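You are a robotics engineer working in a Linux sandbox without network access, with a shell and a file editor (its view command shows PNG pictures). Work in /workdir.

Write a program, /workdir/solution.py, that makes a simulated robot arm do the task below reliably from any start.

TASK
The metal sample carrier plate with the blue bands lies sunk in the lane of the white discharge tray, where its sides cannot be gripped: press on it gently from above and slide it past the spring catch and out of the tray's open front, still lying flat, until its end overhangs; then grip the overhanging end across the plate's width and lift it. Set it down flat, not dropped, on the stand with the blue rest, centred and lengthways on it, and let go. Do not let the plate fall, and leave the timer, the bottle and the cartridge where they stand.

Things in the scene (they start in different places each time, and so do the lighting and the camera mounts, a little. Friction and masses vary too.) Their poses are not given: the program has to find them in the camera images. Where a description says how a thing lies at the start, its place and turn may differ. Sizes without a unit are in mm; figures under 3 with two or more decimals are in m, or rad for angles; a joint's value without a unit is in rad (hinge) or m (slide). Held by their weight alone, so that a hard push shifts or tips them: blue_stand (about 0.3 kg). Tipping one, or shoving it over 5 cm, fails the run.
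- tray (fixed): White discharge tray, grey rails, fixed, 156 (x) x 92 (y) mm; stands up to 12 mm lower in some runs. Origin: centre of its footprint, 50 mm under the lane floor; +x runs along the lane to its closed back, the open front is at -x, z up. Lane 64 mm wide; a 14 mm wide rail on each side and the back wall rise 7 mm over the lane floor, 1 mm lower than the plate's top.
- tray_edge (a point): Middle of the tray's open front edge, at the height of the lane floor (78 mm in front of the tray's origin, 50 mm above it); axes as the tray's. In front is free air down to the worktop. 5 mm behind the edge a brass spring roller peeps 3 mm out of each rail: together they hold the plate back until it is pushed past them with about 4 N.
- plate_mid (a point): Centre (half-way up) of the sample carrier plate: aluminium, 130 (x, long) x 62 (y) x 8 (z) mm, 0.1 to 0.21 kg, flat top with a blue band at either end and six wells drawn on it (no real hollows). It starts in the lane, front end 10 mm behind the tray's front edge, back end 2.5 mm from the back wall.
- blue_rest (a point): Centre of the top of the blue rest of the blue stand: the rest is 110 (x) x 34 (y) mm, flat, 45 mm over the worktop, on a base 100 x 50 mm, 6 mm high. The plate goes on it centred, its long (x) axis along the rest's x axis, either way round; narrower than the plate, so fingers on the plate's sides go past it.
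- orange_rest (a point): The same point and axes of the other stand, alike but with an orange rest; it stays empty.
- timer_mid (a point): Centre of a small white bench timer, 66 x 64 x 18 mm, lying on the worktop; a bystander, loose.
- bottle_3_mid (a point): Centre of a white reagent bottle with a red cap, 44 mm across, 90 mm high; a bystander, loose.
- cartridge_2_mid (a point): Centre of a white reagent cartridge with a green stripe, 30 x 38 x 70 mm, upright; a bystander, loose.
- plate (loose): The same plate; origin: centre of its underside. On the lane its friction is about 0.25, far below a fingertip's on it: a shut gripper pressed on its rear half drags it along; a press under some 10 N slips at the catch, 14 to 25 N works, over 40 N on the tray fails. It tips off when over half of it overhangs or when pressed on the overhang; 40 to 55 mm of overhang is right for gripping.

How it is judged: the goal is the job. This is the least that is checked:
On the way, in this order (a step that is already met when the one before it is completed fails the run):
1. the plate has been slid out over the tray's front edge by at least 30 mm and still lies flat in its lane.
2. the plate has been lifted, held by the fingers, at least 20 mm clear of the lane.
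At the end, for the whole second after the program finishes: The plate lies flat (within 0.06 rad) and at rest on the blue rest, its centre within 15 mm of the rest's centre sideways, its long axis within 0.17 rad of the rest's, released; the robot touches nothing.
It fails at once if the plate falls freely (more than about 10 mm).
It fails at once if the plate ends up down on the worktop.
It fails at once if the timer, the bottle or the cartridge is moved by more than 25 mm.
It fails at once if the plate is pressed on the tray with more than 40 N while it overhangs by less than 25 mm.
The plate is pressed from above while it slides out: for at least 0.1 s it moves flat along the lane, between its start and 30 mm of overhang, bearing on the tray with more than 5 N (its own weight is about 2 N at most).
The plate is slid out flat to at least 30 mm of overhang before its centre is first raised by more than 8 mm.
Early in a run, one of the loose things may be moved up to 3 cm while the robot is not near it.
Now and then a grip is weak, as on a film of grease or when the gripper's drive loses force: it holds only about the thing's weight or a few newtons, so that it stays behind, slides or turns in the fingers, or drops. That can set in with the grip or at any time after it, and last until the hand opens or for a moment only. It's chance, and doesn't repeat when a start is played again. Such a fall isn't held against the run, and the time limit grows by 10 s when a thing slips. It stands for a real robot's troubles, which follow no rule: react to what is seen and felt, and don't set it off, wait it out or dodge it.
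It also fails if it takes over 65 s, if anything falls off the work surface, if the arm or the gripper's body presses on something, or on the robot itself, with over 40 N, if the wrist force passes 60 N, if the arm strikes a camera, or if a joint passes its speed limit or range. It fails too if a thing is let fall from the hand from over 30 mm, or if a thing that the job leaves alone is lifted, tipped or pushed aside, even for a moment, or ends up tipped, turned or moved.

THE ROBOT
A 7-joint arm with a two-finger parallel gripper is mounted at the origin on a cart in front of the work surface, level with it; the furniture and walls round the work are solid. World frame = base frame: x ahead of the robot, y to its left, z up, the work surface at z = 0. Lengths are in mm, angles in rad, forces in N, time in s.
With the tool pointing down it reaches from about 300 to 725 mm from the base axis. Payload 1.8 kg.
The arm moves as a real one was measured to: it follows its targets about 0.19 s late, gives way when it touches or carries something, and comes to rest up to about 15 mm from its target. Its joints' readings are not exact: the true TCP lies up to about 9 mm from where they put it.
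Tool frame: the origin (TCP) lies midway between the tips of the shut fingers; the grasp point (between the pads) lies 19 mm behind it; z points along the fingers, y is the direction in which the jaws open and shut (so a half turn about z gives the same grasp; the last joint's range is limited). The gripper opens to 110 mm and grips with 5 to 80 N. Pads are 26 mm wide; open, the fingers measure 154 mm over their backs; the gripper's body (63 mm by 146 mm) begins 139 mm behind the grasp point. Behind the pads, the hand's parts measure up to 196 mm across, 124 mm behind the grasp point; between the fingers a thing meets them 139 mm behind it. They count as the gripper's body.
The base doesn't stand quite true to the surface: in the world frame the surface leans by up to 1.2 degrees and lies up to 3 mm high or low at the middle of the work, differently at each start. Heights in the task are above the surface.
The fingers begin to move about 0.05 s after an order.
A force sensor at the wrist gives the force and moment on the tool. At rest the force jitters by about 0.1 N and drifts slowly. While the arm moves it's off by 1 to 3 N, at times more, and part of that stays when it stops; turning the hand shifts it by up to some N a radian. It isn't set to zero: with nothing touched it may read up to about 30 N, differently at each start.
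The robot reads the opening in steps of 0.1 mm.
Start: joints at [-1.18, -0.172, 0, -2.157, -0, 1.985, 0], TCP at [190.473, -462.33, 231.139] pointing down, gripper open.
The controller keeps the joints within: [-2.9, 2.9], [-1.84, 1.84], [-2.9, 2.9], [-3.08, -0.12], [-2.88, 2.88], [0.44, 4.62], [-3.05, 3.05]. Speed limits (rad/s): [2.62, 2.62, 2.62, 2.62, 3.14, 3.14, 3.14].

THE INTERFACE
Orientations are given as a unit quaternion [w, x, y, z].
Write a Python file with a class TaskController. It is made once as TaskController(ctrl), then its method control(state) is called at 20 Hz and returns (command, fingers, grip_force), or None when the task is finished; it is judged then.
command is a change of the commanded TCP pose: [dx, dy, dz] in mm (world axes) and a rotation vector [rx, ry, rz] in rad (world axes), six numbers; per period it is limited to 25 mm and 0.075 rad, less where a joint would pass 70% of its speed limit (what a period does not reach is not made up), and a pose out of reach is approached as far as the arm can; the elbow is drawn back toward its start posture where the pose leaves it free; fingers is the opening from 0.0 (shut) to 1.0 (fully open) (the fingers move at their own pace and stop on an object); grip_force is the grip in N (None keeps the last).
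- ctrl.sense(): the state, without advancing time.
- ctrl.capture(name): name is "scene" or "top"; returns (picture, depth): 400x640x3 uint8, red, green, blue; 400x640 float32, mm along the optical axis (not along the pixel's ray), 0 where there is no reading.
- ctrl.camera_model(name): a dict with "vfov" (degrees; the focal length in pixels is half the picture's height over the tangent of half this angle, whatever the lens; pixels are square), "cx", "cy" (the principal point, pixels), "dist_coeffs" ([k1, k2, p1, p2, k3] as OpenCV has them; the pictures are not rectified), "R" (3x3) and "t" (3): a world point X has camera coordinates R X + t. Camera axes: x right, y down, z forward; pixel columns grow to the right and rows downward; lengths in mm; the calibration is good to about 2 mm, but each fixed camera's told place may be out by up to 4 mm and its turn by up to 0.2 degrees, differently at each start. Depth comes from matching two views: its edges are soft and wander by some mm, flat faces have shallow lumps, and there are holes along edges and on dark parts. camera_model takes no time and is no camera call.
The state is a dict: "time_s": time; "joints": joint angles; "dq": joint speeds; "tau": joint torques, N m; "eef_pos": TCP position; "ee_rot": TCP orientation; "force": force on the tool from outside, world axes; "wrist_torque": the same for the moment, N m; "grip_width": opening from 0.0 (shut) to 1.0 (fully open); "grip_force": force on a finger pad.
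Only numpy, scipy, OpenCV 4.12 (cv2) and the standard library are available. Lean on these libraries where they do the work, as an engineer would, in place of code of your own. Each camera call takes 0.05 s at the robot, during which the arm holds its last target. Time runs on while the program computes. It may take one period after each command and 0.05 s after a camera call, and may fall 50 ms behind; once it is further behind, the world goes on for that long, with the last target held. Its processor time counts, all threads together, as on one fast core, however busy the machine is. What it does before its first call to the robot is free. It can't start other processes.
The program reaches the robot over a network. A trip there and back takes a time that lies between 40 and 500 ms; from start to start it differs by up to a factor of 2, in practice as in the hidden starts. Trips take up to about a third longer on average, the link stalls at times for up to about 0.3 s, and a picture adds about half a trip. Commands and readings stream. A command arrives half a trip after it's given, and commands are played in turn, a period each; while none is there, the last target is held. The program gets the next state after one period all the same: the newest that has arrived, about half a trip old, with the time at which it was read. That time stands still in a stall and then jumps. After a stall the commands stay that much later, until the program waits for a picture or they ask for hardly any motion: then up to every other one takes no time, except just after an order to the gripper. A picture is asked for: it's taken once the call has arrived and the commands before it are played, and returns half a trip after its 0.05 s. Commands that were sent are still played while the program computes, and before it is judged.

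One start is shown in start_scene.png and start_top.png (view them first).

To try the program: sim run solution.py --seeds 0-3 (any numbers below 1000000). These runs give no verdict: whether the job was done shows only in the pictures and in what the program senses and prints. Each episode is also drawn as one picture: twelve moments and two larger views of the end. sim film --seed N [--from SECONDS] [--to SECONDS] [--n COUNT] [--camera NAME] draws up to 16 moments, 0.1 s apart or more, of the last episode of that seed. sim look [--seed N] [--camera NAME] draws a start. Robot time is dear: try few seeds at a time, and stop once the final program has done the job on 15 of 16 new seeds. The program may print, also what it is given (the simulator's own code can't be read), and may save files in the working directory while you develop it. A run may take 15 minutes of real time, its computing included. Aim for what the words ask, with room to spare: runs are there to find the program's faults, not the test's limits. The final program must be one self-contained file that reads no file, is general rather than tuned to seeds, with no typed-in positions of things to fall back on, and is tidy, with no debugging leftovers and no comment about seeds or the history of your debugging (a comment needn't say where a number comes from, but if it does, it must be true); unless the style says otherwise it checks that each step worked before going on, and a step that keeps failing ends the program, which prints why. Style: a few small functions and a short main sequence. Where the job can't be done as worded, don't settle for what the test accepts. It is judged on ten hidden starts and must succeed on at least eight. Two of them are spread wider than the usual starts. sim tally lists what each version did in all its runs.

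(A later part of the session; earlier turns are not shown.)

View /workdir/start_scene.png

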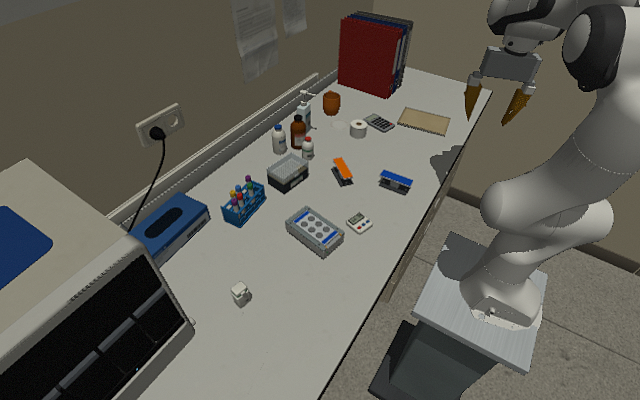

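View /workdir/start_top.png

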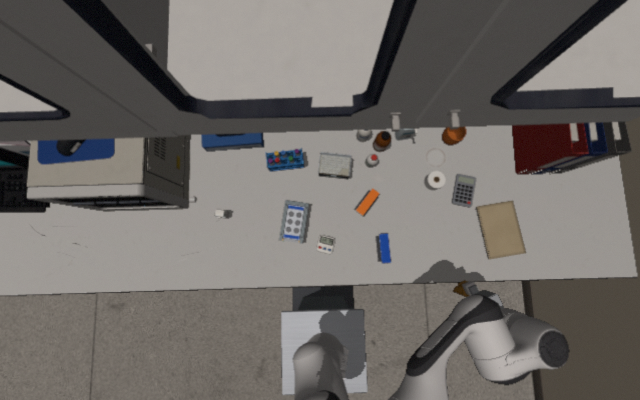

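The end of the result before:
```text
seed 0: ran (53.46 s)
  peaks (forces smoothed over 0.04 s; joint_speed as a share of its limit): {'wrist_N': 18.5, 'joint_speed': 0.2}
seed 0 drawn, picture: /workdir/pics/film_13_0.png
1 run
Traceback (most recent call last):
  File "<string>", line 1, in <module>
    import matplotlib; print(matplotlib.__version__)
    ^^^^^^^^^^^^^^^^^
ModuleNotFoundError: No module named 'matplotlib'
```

View /workdir/pics/film_13_0.png

```bash
cd /workdir; cat > pl.py <<'E'
import pickle,sys,numpy as np,cv2
from scipy.spatial.transform import Rotation as Rot
np.set_printoptions(suppress=True,linewidth=200)
L=pickle.load(open(sys.argv[1],'rb')); step=int(sys.argv[2]); t0,t1=(map(float,sys.argv[3:5]) if len(sys.argv)>4 else (0,99))
f0=L['log'][0]['force'];m0=L['log'][0]['wrist_torque']
F=lambda v,f='%6.1f':' '.join(f%x for x in v)
for i,s in enumerate(L['log']):
    if i%step==0 and t0<=s['time_s']<=t1:
        e=(Rot.from_quat(np.roll(s['ee_rot'],-1))*Rot.from_quat(s['cR']).inv()).as_rotvec()
        print('%5.2f %-7s'%(s['time_s'],s['tag'][:7]),F(s['eef_pos']),'|',F(s['eef_pos']-s['cmd'],'%5.1f'),'|',F(e*1000,'%3.0f'),'|',F(s['force']-f0,'%5.1f'),'|',F((s['wrist_torque']-m0),'%5.2f'),'| %5.1f %4.1f'%(s['grip_width']*110,s['grip_force']))
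E
python3 pl.py log/ex1.pkl 5
python3 - <<'E'
import pickle,numpy as np,cv2
L=pickle.load(open('/workdir/log/ex1.pkl','rb'))
t=[cv2.resize(p[2][0][90:290,220:420],None,fx=2.5,fy=2.5,interpolation=cv2.INTER_CUBIC) for p in L['pics']]
t+=[t[0]*0]*(12-len(t))
cv2.imwrite('/workdir/pics/o.png',np.vstack([np.hstack(t[i:i+4]) for i in range(0,12,4)])[...,::-1])
E
```

View /workdir/pics/o.png

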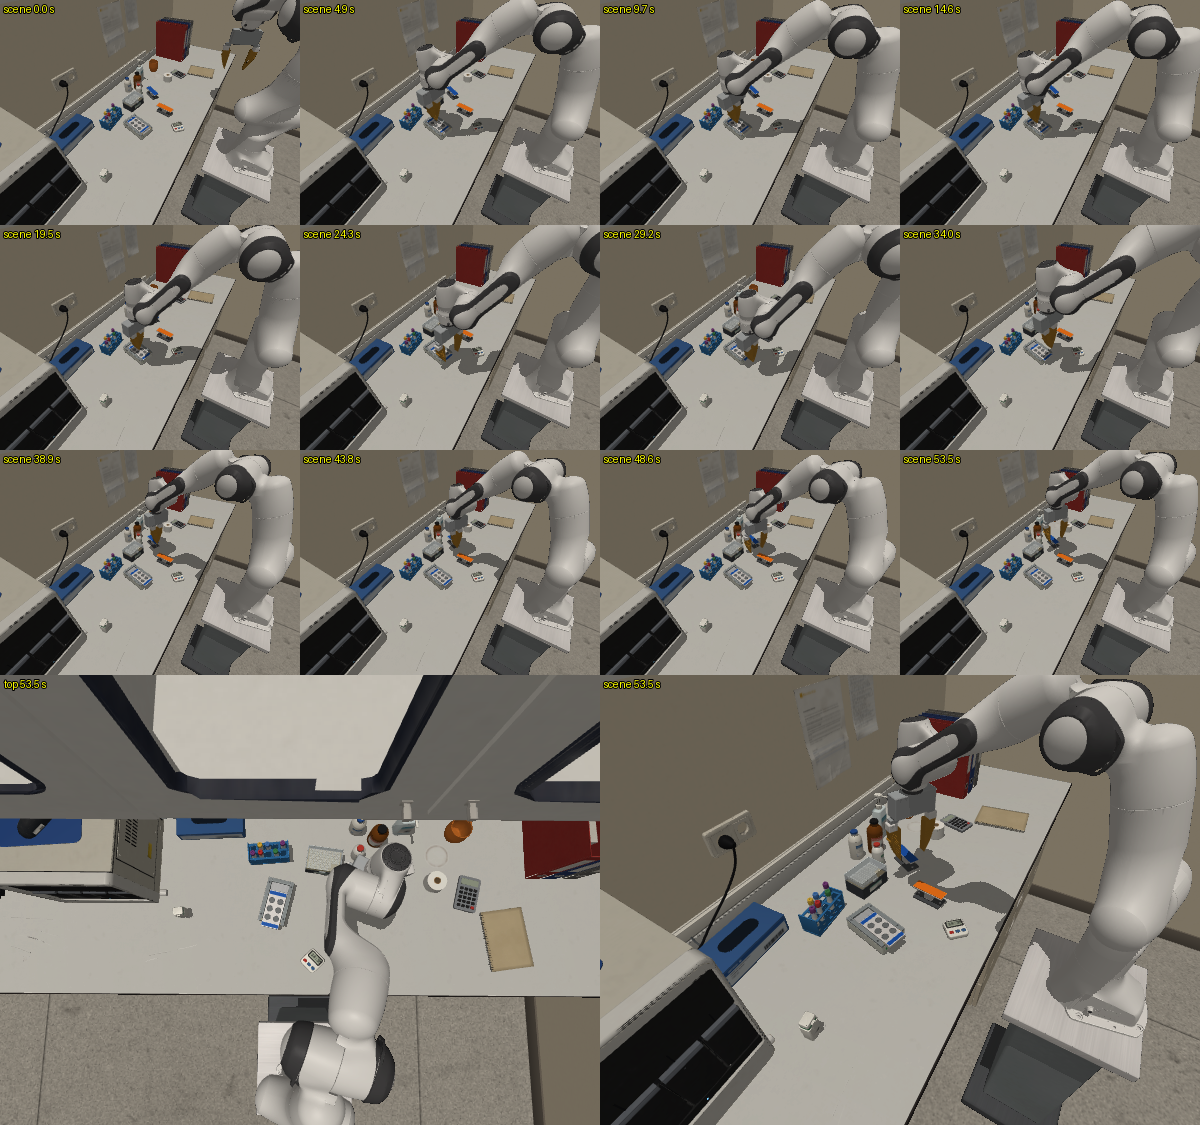

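```text
 0.00 go       190.8 -462.8  232.0 |  -0.3  -0.4   0.0 |  -0  -0  -1 |   0.0   0.0   0.0 |  0.00  0.00  0.00 | 109.9  0.0
 0.23 go       190.9 -462.8  232.0 |  -9.5 -13.6   0.8 |  -0   0 -23 |  -0.2  -0.0  -0.1 | -0.01  0.03  0.00 |  68.0  0.0
 0.47 go       198.9 -458.4  231.3 | -23.8 -40.5   1.9 |   0   2 -57 |  -0.4  -0.8  -0.3 | -0.09  0.06 -0.00 |   1.2  0.0
 0.72 go       220.3 -434.1  227.8 | -35.9 -63.4   1.2 |   5  12 -78 |  -1.2  -1.3  -0.3 | -0.12  0.03 -0.01 |   0.4  0.0
 0.97 go       254.4 -388.8  226.2 | -44.2 -77.9   2.9 |   6  15 -100 |  -1.6  -0.6  -0.3 | -0.10  0.00 -0.01 |   0.4  0.0
 1.23 go       297.4 -327.9  223.9 | -49.9 -85.5   4.6 |   6  17 -117 |  -0.7  -0.2   0.0 | -0.11 -0.02 -0.02 |   0.4  0.0
 1.47 go       342.6 -259.4  220.8 | -56.1 -89.3   5.7 |   5  19 -129 |  -1.1  -0.1  -0.3 | -0.10 -0.05 -0.03 |   0.4  0.0
 1.73 go       390.6 -182.5  217.6 | -58.8 -83.8   6.6 |  -3  18 -126 |  -0.8   0.7  -0.1 | -0.07 -0.09 -0.04 |   0.4  0.0
 1.97 go       431.6 -113.0  213.7 | -64.4 -79.9   6.5 | -19   8 -122 |  -1.2  -0.5  -0.3 | -0.03 -0.01 -0.05 |   0.4  0.0
 2.23 go       478.2  -40.7  211.3 | -57.0 -62.8   7.3 |  -4  -2 -105 |  -2.5  -0.1   0.4 | -0.05 -0.03 -0.06 |   0.4  0.0
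 2.48 go       517.6   15.4  208.3 | -46.8 -47.9   6.7 |   1  -2 -79 |  -2.5   0.2  -0.2 | -0.10 -0.04 -0.08 |   0.4  0.0
 2.73 go       551.8   58.5  204.5 | -29.9 -29.0   4.2 |   6  -7 -46 |  -1.8   0.2  -0.9 | -0.12 -0.05 -0.08 |   0.4  0.0
 2.98 go       576.1   88.3  200.6 |  -9.9  -5.3   1.2 |  13 -14  -8 |  -2.1  -0.2  -0.0 | -0.11 -0.04 -0.07 |   0.4  0.0
 3.23 go       587.0   98.0  197.8 |   1.0   4.4  15.5 |  19 -16   7 |  -2.2  -0.7   0.2 | -0.17 -0.05 -0.08 |   0.4  0.0
 3.48 go       585.7   96.2  189.1 |  -0.2   2.6  41.4 |  16  -2   5 |  -2.4  -0.4   0.7 | -0.18 -0.07 -0.09 |   0.4  0.0
 3.73 go       585.5   95.7  160.1 |  -0.4   2.1  50.2 |  16   9   7 |  -3.1  -0.7   0.5 | -0.19 -0.10 -0.09 |   0.4  0.0
 3.98 go       585.0   95.9  118.6 |  -0.9   2.3  34.1 |  16  13   7 |  -2.6  -0.7  -0.4 | -0.20 -0.09 -0.09 |   0.4  0.0
 4.22 go       584.1   96.1   88.6 |  -1.9   2.5   8.7 |  16  17   7 |  -2.3  -1.1  -0.3 | -0.19 -0.11 -0.09 |   0.4  0.0
 4.47 go       584.1   95.4   80.3 |  -1.8   1.8   0.4 |  13  19   7 |  -2.5  -0.4   0.2 | -0.18 -0.09 -0.10 |   0.4  0.0
 4.72 go       584.8   94.4   79.6 |  -1.2   0.8  -0.3 |   7  17   8 |  -2.5  -0.5   0.0 | -0.15 -0.09 -0.09 |   0.4  0.0
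 4.97 go       585.1   93.1   78.9 |  -0.9  -0.5  -1.0 |   2  16   8 |  -2.7  -0.7  -0.3 | -0.14 -0.10 -0.09 |   0.4  0.0
 5.22 go       585.4   91.9   78.4 |  -0.6  -1.7  -1.5 |  -3  15   8 |  -2.6  -0.7   0.1 | -0.12 -0.09 -0.09 |   0.4  0.0
 5.47 go       585.6   90.9   78.0 |  -0.3  -2.7  -1.9 |  -8  14   8 |  -2.7  -0.6   0.1 | -0.10 -0.08 -0.08 |   0.4  0.0
 6.00 down     585.8   90.0   77.4 |  -0.1  -3.6  -1.5 | -13  14   7 |  -2.3  -0.5   0.1 | -0.10 -0.10 -0.09 |   0.4  0.0
 6.25 down     586.0   89.8   77.3 |   0.0  -3.8   0.9 | -13  13   5 |  -2.6  -0.6   0.0 | -0.09 -0.09 -0.09 |   0.4  0.0
 6.50 down     586.4   89.7   77.2 |   0.4  -3.9   3.3 | -14  12   3 |  -2.5  -0.4   0.0 | -0.09 -0.08 -0.09 |   0.4  0.0
 6.75 down     586.8   89.8   76.9 |   0.8  -3.8   5.5 | -14  11   1 |  -2.4  -0.3   0.3 | -0.07 -0.09 -0.09 |   0.4  0.0
 7.00 down     586.3   89.7   75.3 |   0.4  -3.9   6.4 | -15  11  -0 |  -2.7  -0.2   0.1 | -0.08 -0.07 -0.08 |   0.4  0.0
 7.25 down     586.1   89.7   72.8 |   0.1  -3.9   6.4 | -15  10  -2 |  -2.6  -0.5  -0.2 | -0.08 -0.08 -0.08 |   0.4  0.0
 7.50 down     586.1   89.7   70.2 |   0.1  -3.9   6.3 | -15  11  -3 |  -2.3  -0.7   0.1 | -0.08 -0.08 -0.09 |   0.4  0.0
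 7.75 down     586.1   89.8   67.7 |   0.1  -3.8   6.3 | -15  11  -5 |  -2.5  -0.4  -0.1 | -0.09 -0.08 -0.09 |   0.4  0.0
 8.00 down     586.1   89.8   65.3 |   0.1  -3.8   6.4 | -15  11  -6 |  -2.6  -0.5   0.1 | -0.08 -0.07 -0.08 |   0.4  0.0
 8.25 down     586.1   89.9   62.8 |   0.1  -3.7   6.4 | -15  11  -7 |  -2.5  -0.8   0.3 | -0.08 -0.08 -0.08 |   0.4  0.0
 8.50 down     586.1   89.9   60.3 |   0.1  -3.7   6.4 | -15  11  -7 |  -2.3  -0.5   0.1 | -0.08 -0.08 -0.08 |   0.4  0.0
 8.75 down     586.1   90.0   57.8 |   0.1  -3.6   6.4 | -15  11  -7 |  -2.4  -0.5  -0.0 | -0.08 -0.09 -0.09 |   0.4  0.0
 9.00 down     586.1   90.0   55.3 |   0.1  -3.6   6.4 | -15  11  -7 |  -2.6  -0.8   0.2 | -0.09 -0.07 -0.09 |   0.4  0.0
 9.25 down     586.2   90.0   54.2 |   0.2  -3.6   7.8 | -15  11  -7 |  -3.4  -0.8   2.7 | -0.13  0.18 -0.09 |   0.4  1.2
 9.50 down     586.2   90.0   54.1 |   0.2  -3.6  10.2 | -15  10  -7 |  -3.7  -0.9   3.4 | -0.14  0.28 -0.08 |   0.4  1.7
 9.75 w        586.2   90.0   53.9 |   0.2  -3.6  10.5 | -15  10  -7 |  -4.2  -1.1   5.1 | -0.15  0.45 -0.09 |   0.4  2.5
10.00 w        586.2   90.0   53.9 |   0.2  -3.6  10.5 | -15  10  -7 |  -4.0  -1.1   5.4 | -0.18  0.48 -0.09 |   0.4  2.6
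10.25 w        586.2   90.0   53.9 |   0.2  -3.6  10.5 | -15  10  -7 |  -4.3  -1.0   5.9 | -0.18  0.51 -0.08 |   0.4  2.7
10.50 w        586.2   90.0   53.9 |   0.2  -3.6  10.5 | -15  10  -7 |  -4.2  -0.9   5.9 | -0.18  0.52 -0.08 |   0.4  2.8
10.75 press    586.2   90.0   53.9 |   0.2  -3.6  11.3 | -15  10  -7 |  -4.4  -0.9   6.0 | -0.18  0.53 -0.09 |   0.4  2.9
11.00 press    586.2   90.0   53.9 |   0.2  -3.6  12.3 | -15  10  -7 |  -4.1  -1.0   6.0 | -0.19  0.57 -0.09 |   0.4  3.0
11.25 press    586.2   90.0   53.8 |   0.2  -3.6  13.2 | -15  10  -7 |  -4.4  -1.1   6.5 | -0.20  0.61 -0.09 |   0.4  3.2
11.50 press    586.2   90.0   53.8 |   0.2  -3.6  14.2 | -15  10  -7 |  -4.7  -1.0   7.1 | -0.20  0.68 -0.09 |   0.4  3.5
11.75 press    586.2   90.1   53.7 |   0.2  -3.5  15.1 | -15  10  -7 |  -4.8  -1.2   7.9 | -0.22  0.75 -0.09 |   0.4  3.8
12.00 press    586.2   90.1   53.7 |   0.2  -3.5  16.1 | -15  10  -7 |  -5.0  -1.1   8.5 | -0.22  0.82 -0.08 |   0.4  4.2
12.25 press    586.2   90.0   53.6 |   0.2  -3.6  17.0 | -15  10  -7 |  -5.1  -1.1   9.1 | -0.25  0.89 -0.08 |   0.4  4.5
12.50 press    586.2   90.0   53.6 |   0.2  -3.5  18.0 | -15  10  -7 |  -5.2  -1.2   9.9 | -0.26  0.97 -0.09 |   0.4  4.8
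12.75 press    586.2   90.1   53.5 |   0.2  -3.5  18.9 | -15  10  -7 |  -5.6  -1.2  10.5 | -0.26  1.04 -0.09 |   0.4  5.1
13.00 press    586.2   90.0   53.5 |   0.2  -3.6  19.9 | -15  10  -7 |  -5.6  -1.2  11.0 | -0.28  1.11 -0.08 |   0.4  5.5
13.25 press    586.2   90.0   53.4 |   0.2  -3.5  20.8 | -15   9  -7 |  -5.9  -1.2  11.9 | -0.29  1.18 -0.08 |   0.4  5.8
13.50 press    586.2   90.1   53.4 |   0.2  -3.5  21.8 | -15   9  -7 |  -6.1  -1.3  12.4 | -0.31  1.24 -0.08 |   0.4  6.1
13.75 press    586.2   90.1   53.4 |   0.2  -3.5  22.8 | -15   9  -7 |  -6.5  -1.3  13.1 | -0.32  1.32 -0.08 |   0.4  6.5
14.00 press    586.2   90.1   53.3 |   0.2  -3.5  23.7 | -15   9  -7 |  -6.4  -1.2  13.7 | -0.32  1.40 -0.08 |   0.4  6.8
14.25 press    586.2   90.1   53.3 |   0.2  -3.5  24.7 | -15   9  -7 |  -6.7  -1.3  14.5 | -0.33  1.46 -0.08 |   0.4  7.1
14.50 press    586.2   90.1   53.2 |   0.2  -3.5  25.6 | -15   9  -7 |  -6.9  -1.2  15.0 | -0.34  1.54 -0.08 |   0.4  7.4
14.75 press    586.2   90.1   53.2 |   0.2  -3.5  26.6 | -15   9  -7 |  -7.2  -1.5  15.7 | -0.34  1.61 -0.08 |   0.4  7.8
15.00 press    586.2   90.1   53.1 |   0.2  -3.5  27.3 | -15   9  -7 |  -7.3  -1.5  16.3 | -0.36  1.68 -0.09 |   0.4  8.1
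15.25 press    586.2   90.1   53.1 |   0.2  -3.5  27.3 | -15   9  -7 |  -7.4  -1.4  16.9 | -0.37  1.71 -0.07 |   0.4  8.3
15.50 press    586.2   90.1   53.1 |   0.2  -3.5  27.3 | -15   9  -7 |  -7.3  -1.6  16.6 | -0.36  1.72 -0.08 |   0.4  8.3
15.75 press    586.2   90.1   53.1 |   0.2  -3.5  27.3 | -15   9  -7 |  -7.4  -1.6  16.6 | -0.37  1.72 -0.08 |   0.4  8.3
16.00 slide    586.2   90.1   53.1 |   1.1  -3.7  27.3 | -15   9  -7 |  -7.3  -1.5  16.8 | -0.37  1.73 -0.08 |   0.4  8.3
16.52 slide    586.2   90.1   53.0 |   5.4  -4.8  27.3 | -15   9  -7 |  -7.6  -1.7  18.2 | -0.49  1.79 -0.07 |   0.4  9.0
16.77 slide    586.1   90.2   53.0 |   9.7  -5.7  27.3 | -14   6  -7 |  -6.8  -2.3  17.7 | -0.64  1.47 -0.07 |   0.4  8.9
17.02 slide    585.9   90.4   53.0 |  13.9  -6.6  27.4 | -13  -3  -7 |  -5.3  -2.9  17.3 | -0.81  0.99 -0.08 |   0.4  8.6
17.27 slide    585.7   90.5   53.1 |  18.1  -7.5  27.4 | -12 -11  -6 |  -3.8  -3.2  16.6 | -0.98  0.50 -0.08 |   0.4  8.3
17.52 slide    585.5   90.7   53.0 |  22.3  -8.4  27.5 | -11 -19  -6 |  -2.8  -3.7  16.0 | -1.15  0.05 -0.08 |   0.4  8.1
17.77 slide    585.4   90.9   53.0 |  26.5  -9.3  27.7 | -10 -27  -5 |  -1.3  -4.0  15.5 | -1.31 -0.42 -0.09 |   0.4  7.8
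18.02 slide    585.2   91.0   53.1 |  30.7 -10.1  27.8 |  -9 -35  -5 |   0.1  -4.6  15.3 | -1.47 -0.89 -0.10 |   0.4  7.6
18.27 slide    584.3   92.1   53.1 |  34.2 -10.1  28.0 |  -7 -42  -2 |   1.0  -5.0  14.6 | -1.63 -1.27 -0.11 |   0.4  7.4
18.52 slide    583.9   92.4   53.1 |  38.2 -10.9  28.2 |  -6 -50  -2 |   2.2  -5.1  14.7 | -1.53 -1.63 -0.13 |   0.4  7.3
18.77 slide    582.4   93.0   53.1 |  41.1 -11.3  28.4 |  -5 -55  -0 |   3.0  -5.3  14.0 | -1.67 -1.94 -0.15 |   0.4  7.1
19.02 slide    578.3   94.0   53.1 |  41.4 -11.3  28.6 |  -5 -55   3 |   2.3  -5.3  14.5 | -1.60 -1.68 -0.14 |   0.4  7.4
19.27 slide    573.0   95.3   53.0 |  40.4 -11.1  28.7 |  -5 -53   6 |   2.0  -4.9  14.7 | -1.57 -1.67 -0.14 |   0.4  7.4
19.52 slide    568.9   96.4   53.0 |  40.7 -11.1  28.9 |  -5 -54   9 |   2.5  -5.1  14.8 | -1.56 -1.69 -0.14 |   0.4  7.5
19.77 slide    564.9   97.4   53.0 |  40.2 -10.9  29.0 |  -5 -54  11 |   2.3  -4.9  15.1 | -1.58 -1.71 -0.15 |   0.4  7.5
20.02 slide    560.8   98.4   53.0 |  36.1  -9.9  29.0 |  -5 -55  11 |   2.2  -4.8  15.0 | -1.54 -1.69 -0.14 |   0.4  7.5
20.27 slide    559.1   98.8   53.0 |  34.3  -9.5  29.0 |  -5 -54  11 |   2.3  -4.9  14.8 | -1.52 -1.67 -0.14 |   0.4  7.5
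20.52 slide    559.0   98.8   53.0 |  34.3  -9.5  29.0 |  -5 -54  11 |   2.4  -4.7  14.9 | -1.51 -1.67 -0.14 |   0.4  7.5
20.77 up       559.0   98.8   53.0 |  34.3  -9.5  28.7 |  -5 -54  11 |   2.3  -4.8  14.7 | -1.53 -1.68 -0.14 |   0.4  7.5
21.34 up       559.1   98.8   53.0 |  34.3  -9.5  19.7 |  -5 -54  11 |   2.4  -4.8  14.1 | -1.51 -1.65 -0.16 |   0.4  7.1
21.59 up       557.8   99.3   53.5 |  33.1  -9.0   3.4 |  -5 -54  12 |   1.1  -4.0   9.2 | -1.25 -1.17 -0.12 |   0.4  4.8
21.84 up       549.9  102.6   54.2 |  25.2  -5.7 -10.5 |  -6 -40  15 |  -0.8  -0.8   2.4 | -0.23 -0.30 -0.08 |   0.4  1.0
22.09 up       538.3  105.9   57.3 |  13.9  -2.4 -11.8 |  -9 -14  17 |  -2.6  -0.5  -0.1 | -0.08  0.03 -0.08 |   0.4  0.0
22.34 up       537.4  105.9   64.7 |  22.3  -4.7  -5.9 |  -8 -15  17 |  -2.2  -0.3   0.1 | -0.11 -0.03 -0.08 |  42.4  0.0
22.59 up       531.7  106.6   65.4 |  35.3  -8.5  -8.4 |  -9 -12  16 |  -2.4  -0.7   0.3 | -0.12 -0.06 -0.07 |  93.0  0.0
22.84 up       514.6  111.0   66.8 |  38.7  -9.0 -10.4 | -10  -5  16 |  -1.8  -0.4  -0.2 | -0.10 -0.06 -0.08 |  93.5  0.0
23.09 up       492.9  116.8   71.0 |  30.9  -6.5  -8.4 | -11  -1  17 |  -2.8  -0.5   0.1 | -0.09 -0.04 -0.08 |  93.5  0.0
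23.34 up       475.6  120.1   74.8 |  16.0  -3.8  -5.1 | -11   0  17 |  -2.5  -0.4   0.1 | -0.07 -0.01 -0.09 |  93.5  0.0
23.59 up       469.1  120.2   76.7 |   9.5  -3.7  -3.2 | -11  -0  16 |  -2.2  -0.7   0.2 | -0.10 -0.04 -0.09 |  93.5  0.0
23.84 up       468.6  120.1   76.8 |   9.1  -3.8  -3.1 | -11  -0  16 |  -2.4  -0.8   0.2 | -0.10 -0.04 -0.09 |  93.5  0.0
24.09 up       468.6  120.1   76.8 |   9.1  -3.8  -3.1 | -11  -0  16 |  -2.4  -0.7  -0.0 | -0.10 -0.05 -0.09 |  93.5  0.0
24.34 up       468.6  120.3   76.7 |   9.0  -3.6  -3.2 | -11  -0  16 |  -2.4  -1.0   0.0 | -0.10 -0.05 -0.09 |  93.5  0.0
24.59 up       468.5  120.6   76.7 |   8.9  -3.4  -3.2 | -11  -0  17 |  -2.3  -0.7   0.4 | -0.09 -0.05 -0.08 |  93.5  0.0
25.12 d2       468.4  121.0   76.8 |   8.8  -3.0  -2.6 | -11  -0  17 |  -2.5  -0.8   0.1 | -0.10 -0.05 -0.08 |  93.5  0.0
25.38 d2       468.2  120.9   76.6 |   8.6  -3.0   3.0 | -11   0  17 |  -2.4  -0.7   0.2 | -0.09 -0.07 -0.09 |  93.5  0.0
25.62 d2       465.2  120.3   74.4 |   5.6  -3.6  11.5 | -13   5  17 |  -2.5  -0.8   0.2 | -0.08 -0.08 -0.08 |  93.5  0.0
25.88 d2       461.4  119.5   68.7 |   1.8  -4.4  18.4 | -13   8  17 |  -2.7  -0.5   0.5 | -0.08 -0.06 -0.08 |  93.5  0.0
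26.12 d2       460.5  119.6   56.6 |   1.0  -4.4  17.6 | -12   8  17 |  -2.2  -0.8   0.3 | -0.09 -0.08 -0.09 |  93.5  0.0
26.38 d2       460.3  119.7   43.9 |   0.8  -4.2  11.8 | -12   9  17 |  -2.3  -1.1   0.2 | -0.09 -0.07 -0.09 |  93.5  0.0
26.62 d2       460.4  119.9   35.6 |   0.8  -4.1   4.7 | -11  11  17 |  -2.6  -0.7   0.0 | -0.09 -0.07 -0.10 |  93.5  0.0
26.88 d2       460.3  119.9   33.2 |   0.8  -4.0   2.3 | -11  12  17 |  -2.5  -0.7   0.1 | -0.09 -0.08 -0.08 |  93.5  0.0
26.92 d2       460.3  119.9   33.2 |   0.8  -4.0   2.3 | -11  12  17 |  -2.5  -0.7   0.1 | -0.09 -0.08 -0.09 |  93.5  0.0
27.38 d2       460.4  119.9   33.2 |   0.8  -4.0   2.3 | -11  12  17 |  -2.6  -0.7   0.1 | -0.09 -0.08 -0.09 |  93.5  0.0
27.94 close    460.4  119.9   33.2 |   0.8  -4.0   2.3 | -11  12  17 |  -2.5  -0.9   0.1 | -0.07 -0.08 -0.09 |  93.5  0.0
28.19 close    460.3  120.8   33.2 |   0.7  -3.2   2.3 | -11  11  17 |  -2.7  -0.5   0.3 | -0.05 -0.08 -0.09 |  31.3  0.0
28.44 close    460.4  120.3   33.2 |   0.8  -3.6   2.3 | -11  11  16 |  -2.5  -0.7   0.1 | -0.08 -0.08 -0.09 |   0.4  0.0
28.69 close    460.4  120.1   33.2 |   0.9  -3.8   2.3 | -11  11  16 |  -2.5  -0.6   0.1 | -0.08 -0.08 -0.08 |   0.4  0.0
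28.94 close    460.4  120.1   33.2 |   0.9  -3.8   2.3 | -11  11  16 |  -2.3  -0.5   0.2 | -0.08 -0.09 -0.08 |   0.4  0.0
29.19 close    460.4  120.1   33.2 |   0.9  -3.8   2.3 | -11  11  16 |  -2.6  -0.7   0.1 | -0.08 -0.09 -0.09 |   0.4  0.0
29.44 close    460.4  120.1   33.2 |   0.9  -3.8   2.3 | -11  11  16 |  -2.5  -0.5  -0.2 | -0.09 -0.08 -0.09 |   0.4  0.0
29.69 close    460.4  120.1   33.2 |   0.9  -3.9   2.3 | -11  11  16 |  -2.4  -0.6   0.1 | -0.09 -0.08 -0.09 |   0.4  0.0
30.15 lift     460.4  120.1   33.2 |   0.9  -3.9   1.6 | -11  11  16 |  -2.5  -0.7   0.1 | -0.08 -0.08 -0.10 |   0.4  0.0
30.48 lift     460.5  120.1   33.2 |   0.9  -3.8  -5.4 | -11  11  16 |  -2.5  -0.6  -0.0 | -0.08 -0.08 -0.08 |   0.4  0.0
30.73 lift     460.4  120.1   33.2 |   0.9  -3.8 -18.4 | -11  11  16 |  -2.3  -0.7   0.1 | -0.09 -0.09 -0.09 |   0.4  0.0
30.97 lift     461.9  120.5   35.5 |   2.3  -3.5 -31.6 | -10   7  16 |  -4.0  -0.7  -0.7 | -0.09  0.29 -0.09 |   0.4  0.4
31.23 lift     464.6  121.6   46.6 |   5.0  -2.4 -34.3 |  -8  -5  17 |  -2.7  -0.3  -0.5 | -0.06  0.18 -0.09 |   0.4  0.3
31.48 lift     466.8  121.6   64.2 |   7.2  -2.3 -25.3 |  -7 -11  16 |  -2.5  -0.5   0.4 | -0.10 -0.04 -0.08 |   0.4  0.0
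31.73 lift     467.7  121.5   78.4 |   8.1  -2.5 -12.5 |  -7 -14  15 |  -2.7  -0.4   0.3 | -0.10 -0.01 -0.08 |   0.4  0.0
31.98 lift     467.5  121.4   84.8 |   8.0  -2.6  -6.1 |  -7 -15  15 |  -2.6  -0.6   0.2 | -0.10 -0.01 -0.07 |   0.4  0.0
32.22 lift     467.4  121.4   85.4 |   7.8  -2.6  -5.5 |  -7 -15  15 |  -2.3  -0.5  -0.0 | -0.10 -0.01 -0.08 |   0.4  0.0
32.48 lift     467.4  121.3   85.4 |   7.8  -2.6  -5.5 |  -7 -15  15 |  -2.4  -0.5   0.2 | -0.11 -0.01 -0.08 |   0.4  0.0
33.03 carry    467.4  121.3   85.4 |   7.8  -2.6  -7.2 |  -7 -15  15 |  -2.5  -0.6   0.1 | -0.10 -0.01 -0.08 |   0.4  0.0
33.28 carry    467.1  121.2   85.7 |   7.5  -2.7 -24.3 |  -7 -14  15 |  -2.4  -0.3  -0.4 | -0.10 -0.01 -0.08 |   0.4  0.0
33.53 carry    466.8  120.9   97.3 |   7.2  -3.0 -39.4 |  -9  -9  15 |  -2.7  -0.8  -0.2 | -0.10 -0.01 -0.08 |   0.4  0.0
33.78 carry    467.9  120.9  124.7 |   8.3  -3.0 -32.4 | -10  -9  14 |  -2.1  -1.1   0.2 | -0.10 -0.02 -0.08 |   0.4  0.0
34.03 carry    468.3  120.9  149.7 |   8.2  -1.8 -11.2 | -10 -14  15 |  -2.7  -0.8   1.0 | -0.11 -0.02 -0.07 |   0.4  0.0
34.28 carry    468.6  120.3  157.2 |   2.1  11.9  -4.3 |  -9 -17  25 |  -2.5  -0.2   0.2 | -0.06 -0.01 -0.08 |   0.4  0.0
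34.52 carry    470.7  112.0  157.4 |  -8.5  32.3  -5.2 |  -7 -17  28 |  -2.7   0.4   0.2 | -0.06  0.02 -0.07 |   0.4  0.0
34.78 carry    479.6   87.6  160.8 | -17.6  48.3  -3.3 |  -1 -20  27 |  -2.2   0.5   0.3 | -0.08  0.04 -0.07 |   0.4  0.0
35.03 carry    495.6   48.5  164.1 | -23.0  57.1  -1.9 |   2 -23  31 |  -2.0  -0.2  -0.5 | -0.11  0.04 -0.07 |   0.4  0.0
35.28 carry    515.6    0.6  166.3 | -25.7  60.3  -1.7 |  -0 -25  34 |  -3.0  -0.1   0.8 | -0.11  0.05 -0.07 |   0.4  0.0
35.53 carry    536.9  -52.6  168.8 | -26.2  56.1  -1.1 | -10 -24  35 |  -2.2  -0.8   0.5 | -0.09  0.05 -0.05 |   0.4  0.0
35.78 carry    557.5 -103.9  171.1 | -24.5  47.0  -0.4 | -19 -22  31 |  -1.4   0.0  -0.4 | -0.09  0.04 -0.04 |   0.4  0.0
36.03 carry    576.2 -147.2  172.7 | -19.7  35.0  -0.1 | -21 -19  21 |  -2.0  -0.2   0.5 | -0.09  0.02 -0.04 |   0.4  0.0
36.28 carry    591.3 -180.5  173.3 | -12.3  19.0  -0.1 | -23 -16   9 |  -2.0  -0.7  -0.2 | -0.08  0.02 -0.04 |   0.4  0.0
36.53 carry    601.0 -201.8  173.2 |  -3.9   0.6   0.9 | -25 -13  -5 |  -0.9  -0.9   0.1 | -0.10  0.01 -0.05 |   0.4  0.0
36.78 carry    605.5 -206.8  172.0 |   0.6  -4.4  12.6 | -24 -12  -8 |  -1.9  -0.2   0.3 | -0.06 -0.03 -0.05 |   0.4  0.0
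37.03 carry    604.5 -204.1  164.4 |  -0.5  -1.7  28.9 | -18  -1  -5 |  -1.6  -0.5   0.2 | -0.05 -0.02 -0.05 |   0.4  0.0
37.28 carry    603.2 -203.7  144.8 |  -1.7  -1.3  37.7 | -13  13  -5 |  -1.7  -0.3   0.1 | -0.07 -0.06 -0.06 |   0.4  0.0
37.53 carry    603.7 -204.2  114.9 |  -1.2  -1.8  33.2 | -13  15  -4 |  -1.9  -0.5  -0.4 | -0.07 -0.08 -0.06 |   0.4  0.0
37.78 carry    603.3 -204.0   87.5 |  -1.6  -1.6  21.3 | -12  17  -4 |  -1.9  -0.1  -0.0 | -0.07 -0.07 -0.06 |   0.4  0.0
38.03 carry    603.0 -203.6   69.9 |  -1.9  -1.2   6.4 | -10  18  -3 |  -2.3   0.2  -0.2 | -0.06 -0.07 -0.06 |   0.4  0.0
38.28 carry    603.3 -203.0   65.2 |  -1.6  -0.6   1.7 |  -7  18  -3 |  -1.7  -0.2   0.1 | -0.08 -0.07 -0.07 |   0.4  0.0
38.53 carry    603.7 -202.4   65.1 |  -1.2  -0.0   1.6 |  -4  16  -4 |  -1.8  -0.1   0.4 | -0.09 -0.07 -0.05 |   0.4  0.0
38.77 carry    604.0 -201.8   65.0 |  -0.9   0.6   1.5 |  -2  15  -4 |  -1.8  -0.2   0.3 | -0.09 -0.06 -0.07 |   0.4  0.0
39.03 carry    604.2 -201.1   64.9 |  -0.7   1.2   1.4 |   1  14  -4 |  -1.8  -0.2   0.1 | -0.10 -0.06 -0.07 |   0.4  0.0
39.28 carry    604.4 -200.6   64.8 |  -0.5   1.8   1.3 |   3  13  -4 |  -2.1  -0.1   0.2 | -0.11 -0.07 -0.06 |   0.4  0.0
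39.82 set      604.7 -199.8   64.6 |  -0.2   2.6   2.1 |   7  12  -4 |  -1.8   0.1   0.5 | -0.12 -0.06 -0.07 |   0.4  0.0
40.07 set      604.9 -199.6   64.6 |  -0.0   2.8   4.6 |   8  12  -4 |  -2.0  -0.0   0.0 | -0.12 -0.05 -0.06 |   0.4  0.0
40.32 set      605.2 -199.3   64.1 |   0.2   3.1   6.6 |   9  10  -4 |  -2.0  -0.2   0.2 | -0.12 -0.05 -0.07 |   0.4  0.0
40.57 set      605.1 -199.0   61.7 |   0.2   3.4   6.7 |  10  10  -4 |  -1.8   0.0   0.3 | -0.12 -0.05 -0.05 |   0.4  0.0
40.82 set      605.1 -198.7   58.9 |   0.2   3.7   6.4 |  11  10  -5 |  -1.8   0.2   0.3 | -0.13 -0.03 -0.07 |   0.4  0.0
41.07 set      605.2 -198.6   56.5 |   0.3   3.7   6.5 |  12   9  -4 |  -1.9  -0.2   0.4 | -0.13 -0.04 -0.06 |   0.4  0.0
41.32 set      605.2 -198.6   54.0 |   0.3   3.7   6.5 |  12   9  -4 |  -1.7  -0.0   0.3 | -0.14 -0.04 -0.07 |   0.4  0.0
41.57 set      605.2 -198.7   51.5 |   0.3   3.7   6.5 |  12   9  -3 |  -1.8  -0.1   0.4 | -0.13 -0.05 -0.07 |   0.4  0.0
41.82 set      605.2 -198.7   49.0 |   0.3   3.7   6.5 |  12   9  -2 |  -2.0  -0.2   0.1 | -0.13 -0.05 -0.06 |   0.4  0.0
42.07 set      605.2 -198.8   46.5 |   0.2   3.6   6.5 |  12   9  -2 |  -1.7   0.2   0.3 | -0.13 -0.04 -0.07 |   0.4  0.0
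42.32 set      605.1 -198.7   44.0 |   0.2   3.6   6.5 |  12  10  -1 |  -1.8  -0.3   0.2 | -0.13 -0.03 -0.07 |   0.4  0.0
42.57 set      605.0 -198.7   41.5 |   0.1   3.6   6.5 |  12  10  -1 |  -2.2  -0.3   0.3 | -0.13 -0.02 -0.06 |   0.4  0.0
42.82 set      605.0 -198.7   39.0 |   0.1   3.7   6.5 |  12  10  -1 |  -1.6   0.2   0.1 | -0.11 -0.03 -0.06 |   0.4  0.0
43.06 set      604.9 -198.7   36.6 |   0.0   3.7   6.6 |  12  10  -0 |  -2.0   0.1   0.5 | -0.12 -0.01 -0.06 |   0.4  0.1
43.31 set      604.8 -198.7   34.1 |  -0.1   3.7   6.6 |  12  10   0 |  -1.9  -0.3   0.5 | -0.11 -0.01 -0.06 |   0.4  0.1
43.57 set      604.8 -198.7   31.6 |  -0.1   3.7   6.6 |  12  10   0 |  -2.1  -0.0   0.4 | -0.11  0.01 -0.07 |   0.4  0.1
43.82 set      604.7 -198.7   29.1 |  -0.2   3.7   6.6 |  12  11   1 |  -2.0   0.2   0.4 | -0.11  0.01 -0.06 |   0.4  0.1
44.07 set      604.6 -198.6   26.6 |  -0.3   3.7   6.6 |  12  11   1 |  -2.0  -0.2   0.2 | -0.11  0.01 -0.07 |   0.4  0.1
44.32 set      604.5 -198.6   25.1 |  -0.4   3.7   7.6 |  12  11   1 |  -2.3   0.0   0.3 | -0.09  0.03 -0.06 |   0.4  0.1
44.57 set      604.5 -198.6   22.8 |  -0.5   3.8   7.8 |  12  11   1 |  -2.3   0.2   0.3 | -0.09  0.04 -0.07 |   0.4  0.1
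44.82 set      604.4 -198.6   20.1 |  -0.5   3.7   7.6 |  12  11   1 |  -2.2   0.0   0.5 | -0.09  0.04 -0.06 |   0.4  0.2
45.07 set      604.3 -198.6   17.6 |  -0.6   3.8   7.6 |  12  12   1 |  -2.2  -0.0   0.4 | -0.08  0.04 -0.08 |   0.4  0.2
45.32 set      604.2 -198.6   15.1 |  -0.7   3.8   7.6 |  12  12   2 |  -2.3   0.3   0.1 | -0.08  0.06 -0.06 |   0.4  0.2
45.57 set      604.1 -198.6   12.6 |  -0.8   3.8   7.6 |  12  12   2 |  -2.6  -0.2   0.5 | -0.07  0.07 -0.06 |   0.4  0.2
45.82 set      604.1 -198.5   10.1 |  -0.8   3.8   7.6 |  12  12   2 |  -2.5   0.2   0.5 | -0.07  0.07 -0.06 |   0.4  0.2
46.07 set      604.0 -198.5    7.6 |  -0.9   3.8   7.6 |  12  12   2 |  -2.4   0.2   0.2 | -0.06  0.07 -0.07 |   0.4  0.2
46.32 set      603.9 -198.5    5.1 |  -1.0   3.8   6.6 |  12  13   2 |  -2.5  -0.1   0.4 | -0.05  0.08 -0.07 |   0.4  0.4
46.57 set      603.9 -198.5    4.7 |  -1.0   3.9   6.2 |  12  12   2 |  -3.1   0.4   2.7 |  0.02  0.26 -0.07 |   0.4  1.4
46.82 set      604.0 -198.5    4.7 |  -1.0   3.9   6.2 |  12  12   2 |  -3.0   0.4   2.4 |  0.01  0.28 -0.06 |   0.4  1.4
47.07 set      603.9 -198.5    4.7 |  -1.0   3.9   6.2 |  12  12   2 |  -3.1   0.3   2.4 |  0.02  0.28 -0.06 |   0.4  1.4
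47.61 open     603.9 -198.5    4.7 |  -1.0   3.9   6.2 |  13  12   2 |  -3.1   0.4   2.5 |  0.03  0.28 -0.06 |   0.4  1.4
47.86 open     605.5 -197.7    4.9 |   0.6   4.7   6.4 |  12   9   4 |  -1.4   1.4   2.2 |  0.27 -0.09 -0.09 |  62.7  1.2
48.11 open     607.0 -196.7    5.2 |   2.1   5.7   6.7 |  12   6   6 |  -1.2   0.8   1.9 |  0.13 -0.13 -0.08 |  93.3  0.9
48.36 open     607.0 -196.8    5.2 |   2.1   5.6   6.7 |  12   5   5 |  -1.5   0.8   2.1 |  0.16 -0.14 -0.08 |  93.5  0.9
48.60 open     607.0 -196.8    5.2 |   2.1   5.6   6.7 |  12   5   5 |  -1.3   0.9   1.8 |  0.16 -0.15 -0.09 |  93.5  0.9
48.86 open     607.0 -196.8    5.2 |   2.1   5.6   6.7 |  12   5   5 |  -1.5   0.8   2.0 |  0.17 -0.15 -0.08 |  93.5  0.9
49.38 open     607.0 -196.8    5.2 |   2.1   5.6   5.6 |  12   5   5 |  -1.5   1.0   2.1 |  0.17 -0.15 -0.07 |  93.5  0.9
49.63 open     607.0 -196.8    5.2 |   2.1   5.6  -6.1 |  12   5   5 |  -1.5   0.8   1.9 |  0.17 -0.14 -0.07 |  93.5  0.9
49.88 open     607.4 -197.6    6.5 |   2.5   4.8 -26.6 |  11   4   5 |  -2.0  -0.2  -0.1 | -0.13 -0.02 -0.07 |  93.5  0.0
50.13 open     612.3 -200.9   20.8 |   7.4   1.5 -38.0 |   5 -13   3 |  -1.8   0.3  -0.5 | -0.14  0.00 -0.05 |  93.5  0.0
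50.38 open     613.4 -200.8   47.4 |   8.5   1.6 -34.6 |   5 -17   4 |  -1.4  -0.2  -0.1 | -0.12  0.03 -0.06 |  93.5  0.0
50.63 open     613.4 -200.4   74.3 |   8.5   2.0 -21.8 |   6 -18   5 |  -2.5  -0.1   0.3 | -0.12  0.05 -0.04 |  93.5  0.0
50.88 open     613.2 -200.2   90.4 |   8.3   2.2  -8.1 |   6 -19   5 |  -2.4   0.2   0.3 | -0.13  0.03 -0.05 |  93.5  0.0
51.13 open     613.0 -200.2   93.9 |   8.1   2.2  -4.6 |   5 -20   6 |  -2.1  -0.2  -0.2 | -0.13  0.05 -0.05 |  93.5  0.0
51.38 open     612.8 -200.1   93.8 |   7.9   2.3  -4.7 |   6 -19   6 |  -2.2  -0.1  -0.1 | -0.13  0.04 -0.05 |  93.5  0.0
51.63 open     612.8 -200.2   93.8 |   7.9   2.2  -4.7 |   6 -19   6 |  -2.0   0.1  -0.1 | -0.13  0.04 -0.06 |  93.5  0.0
```

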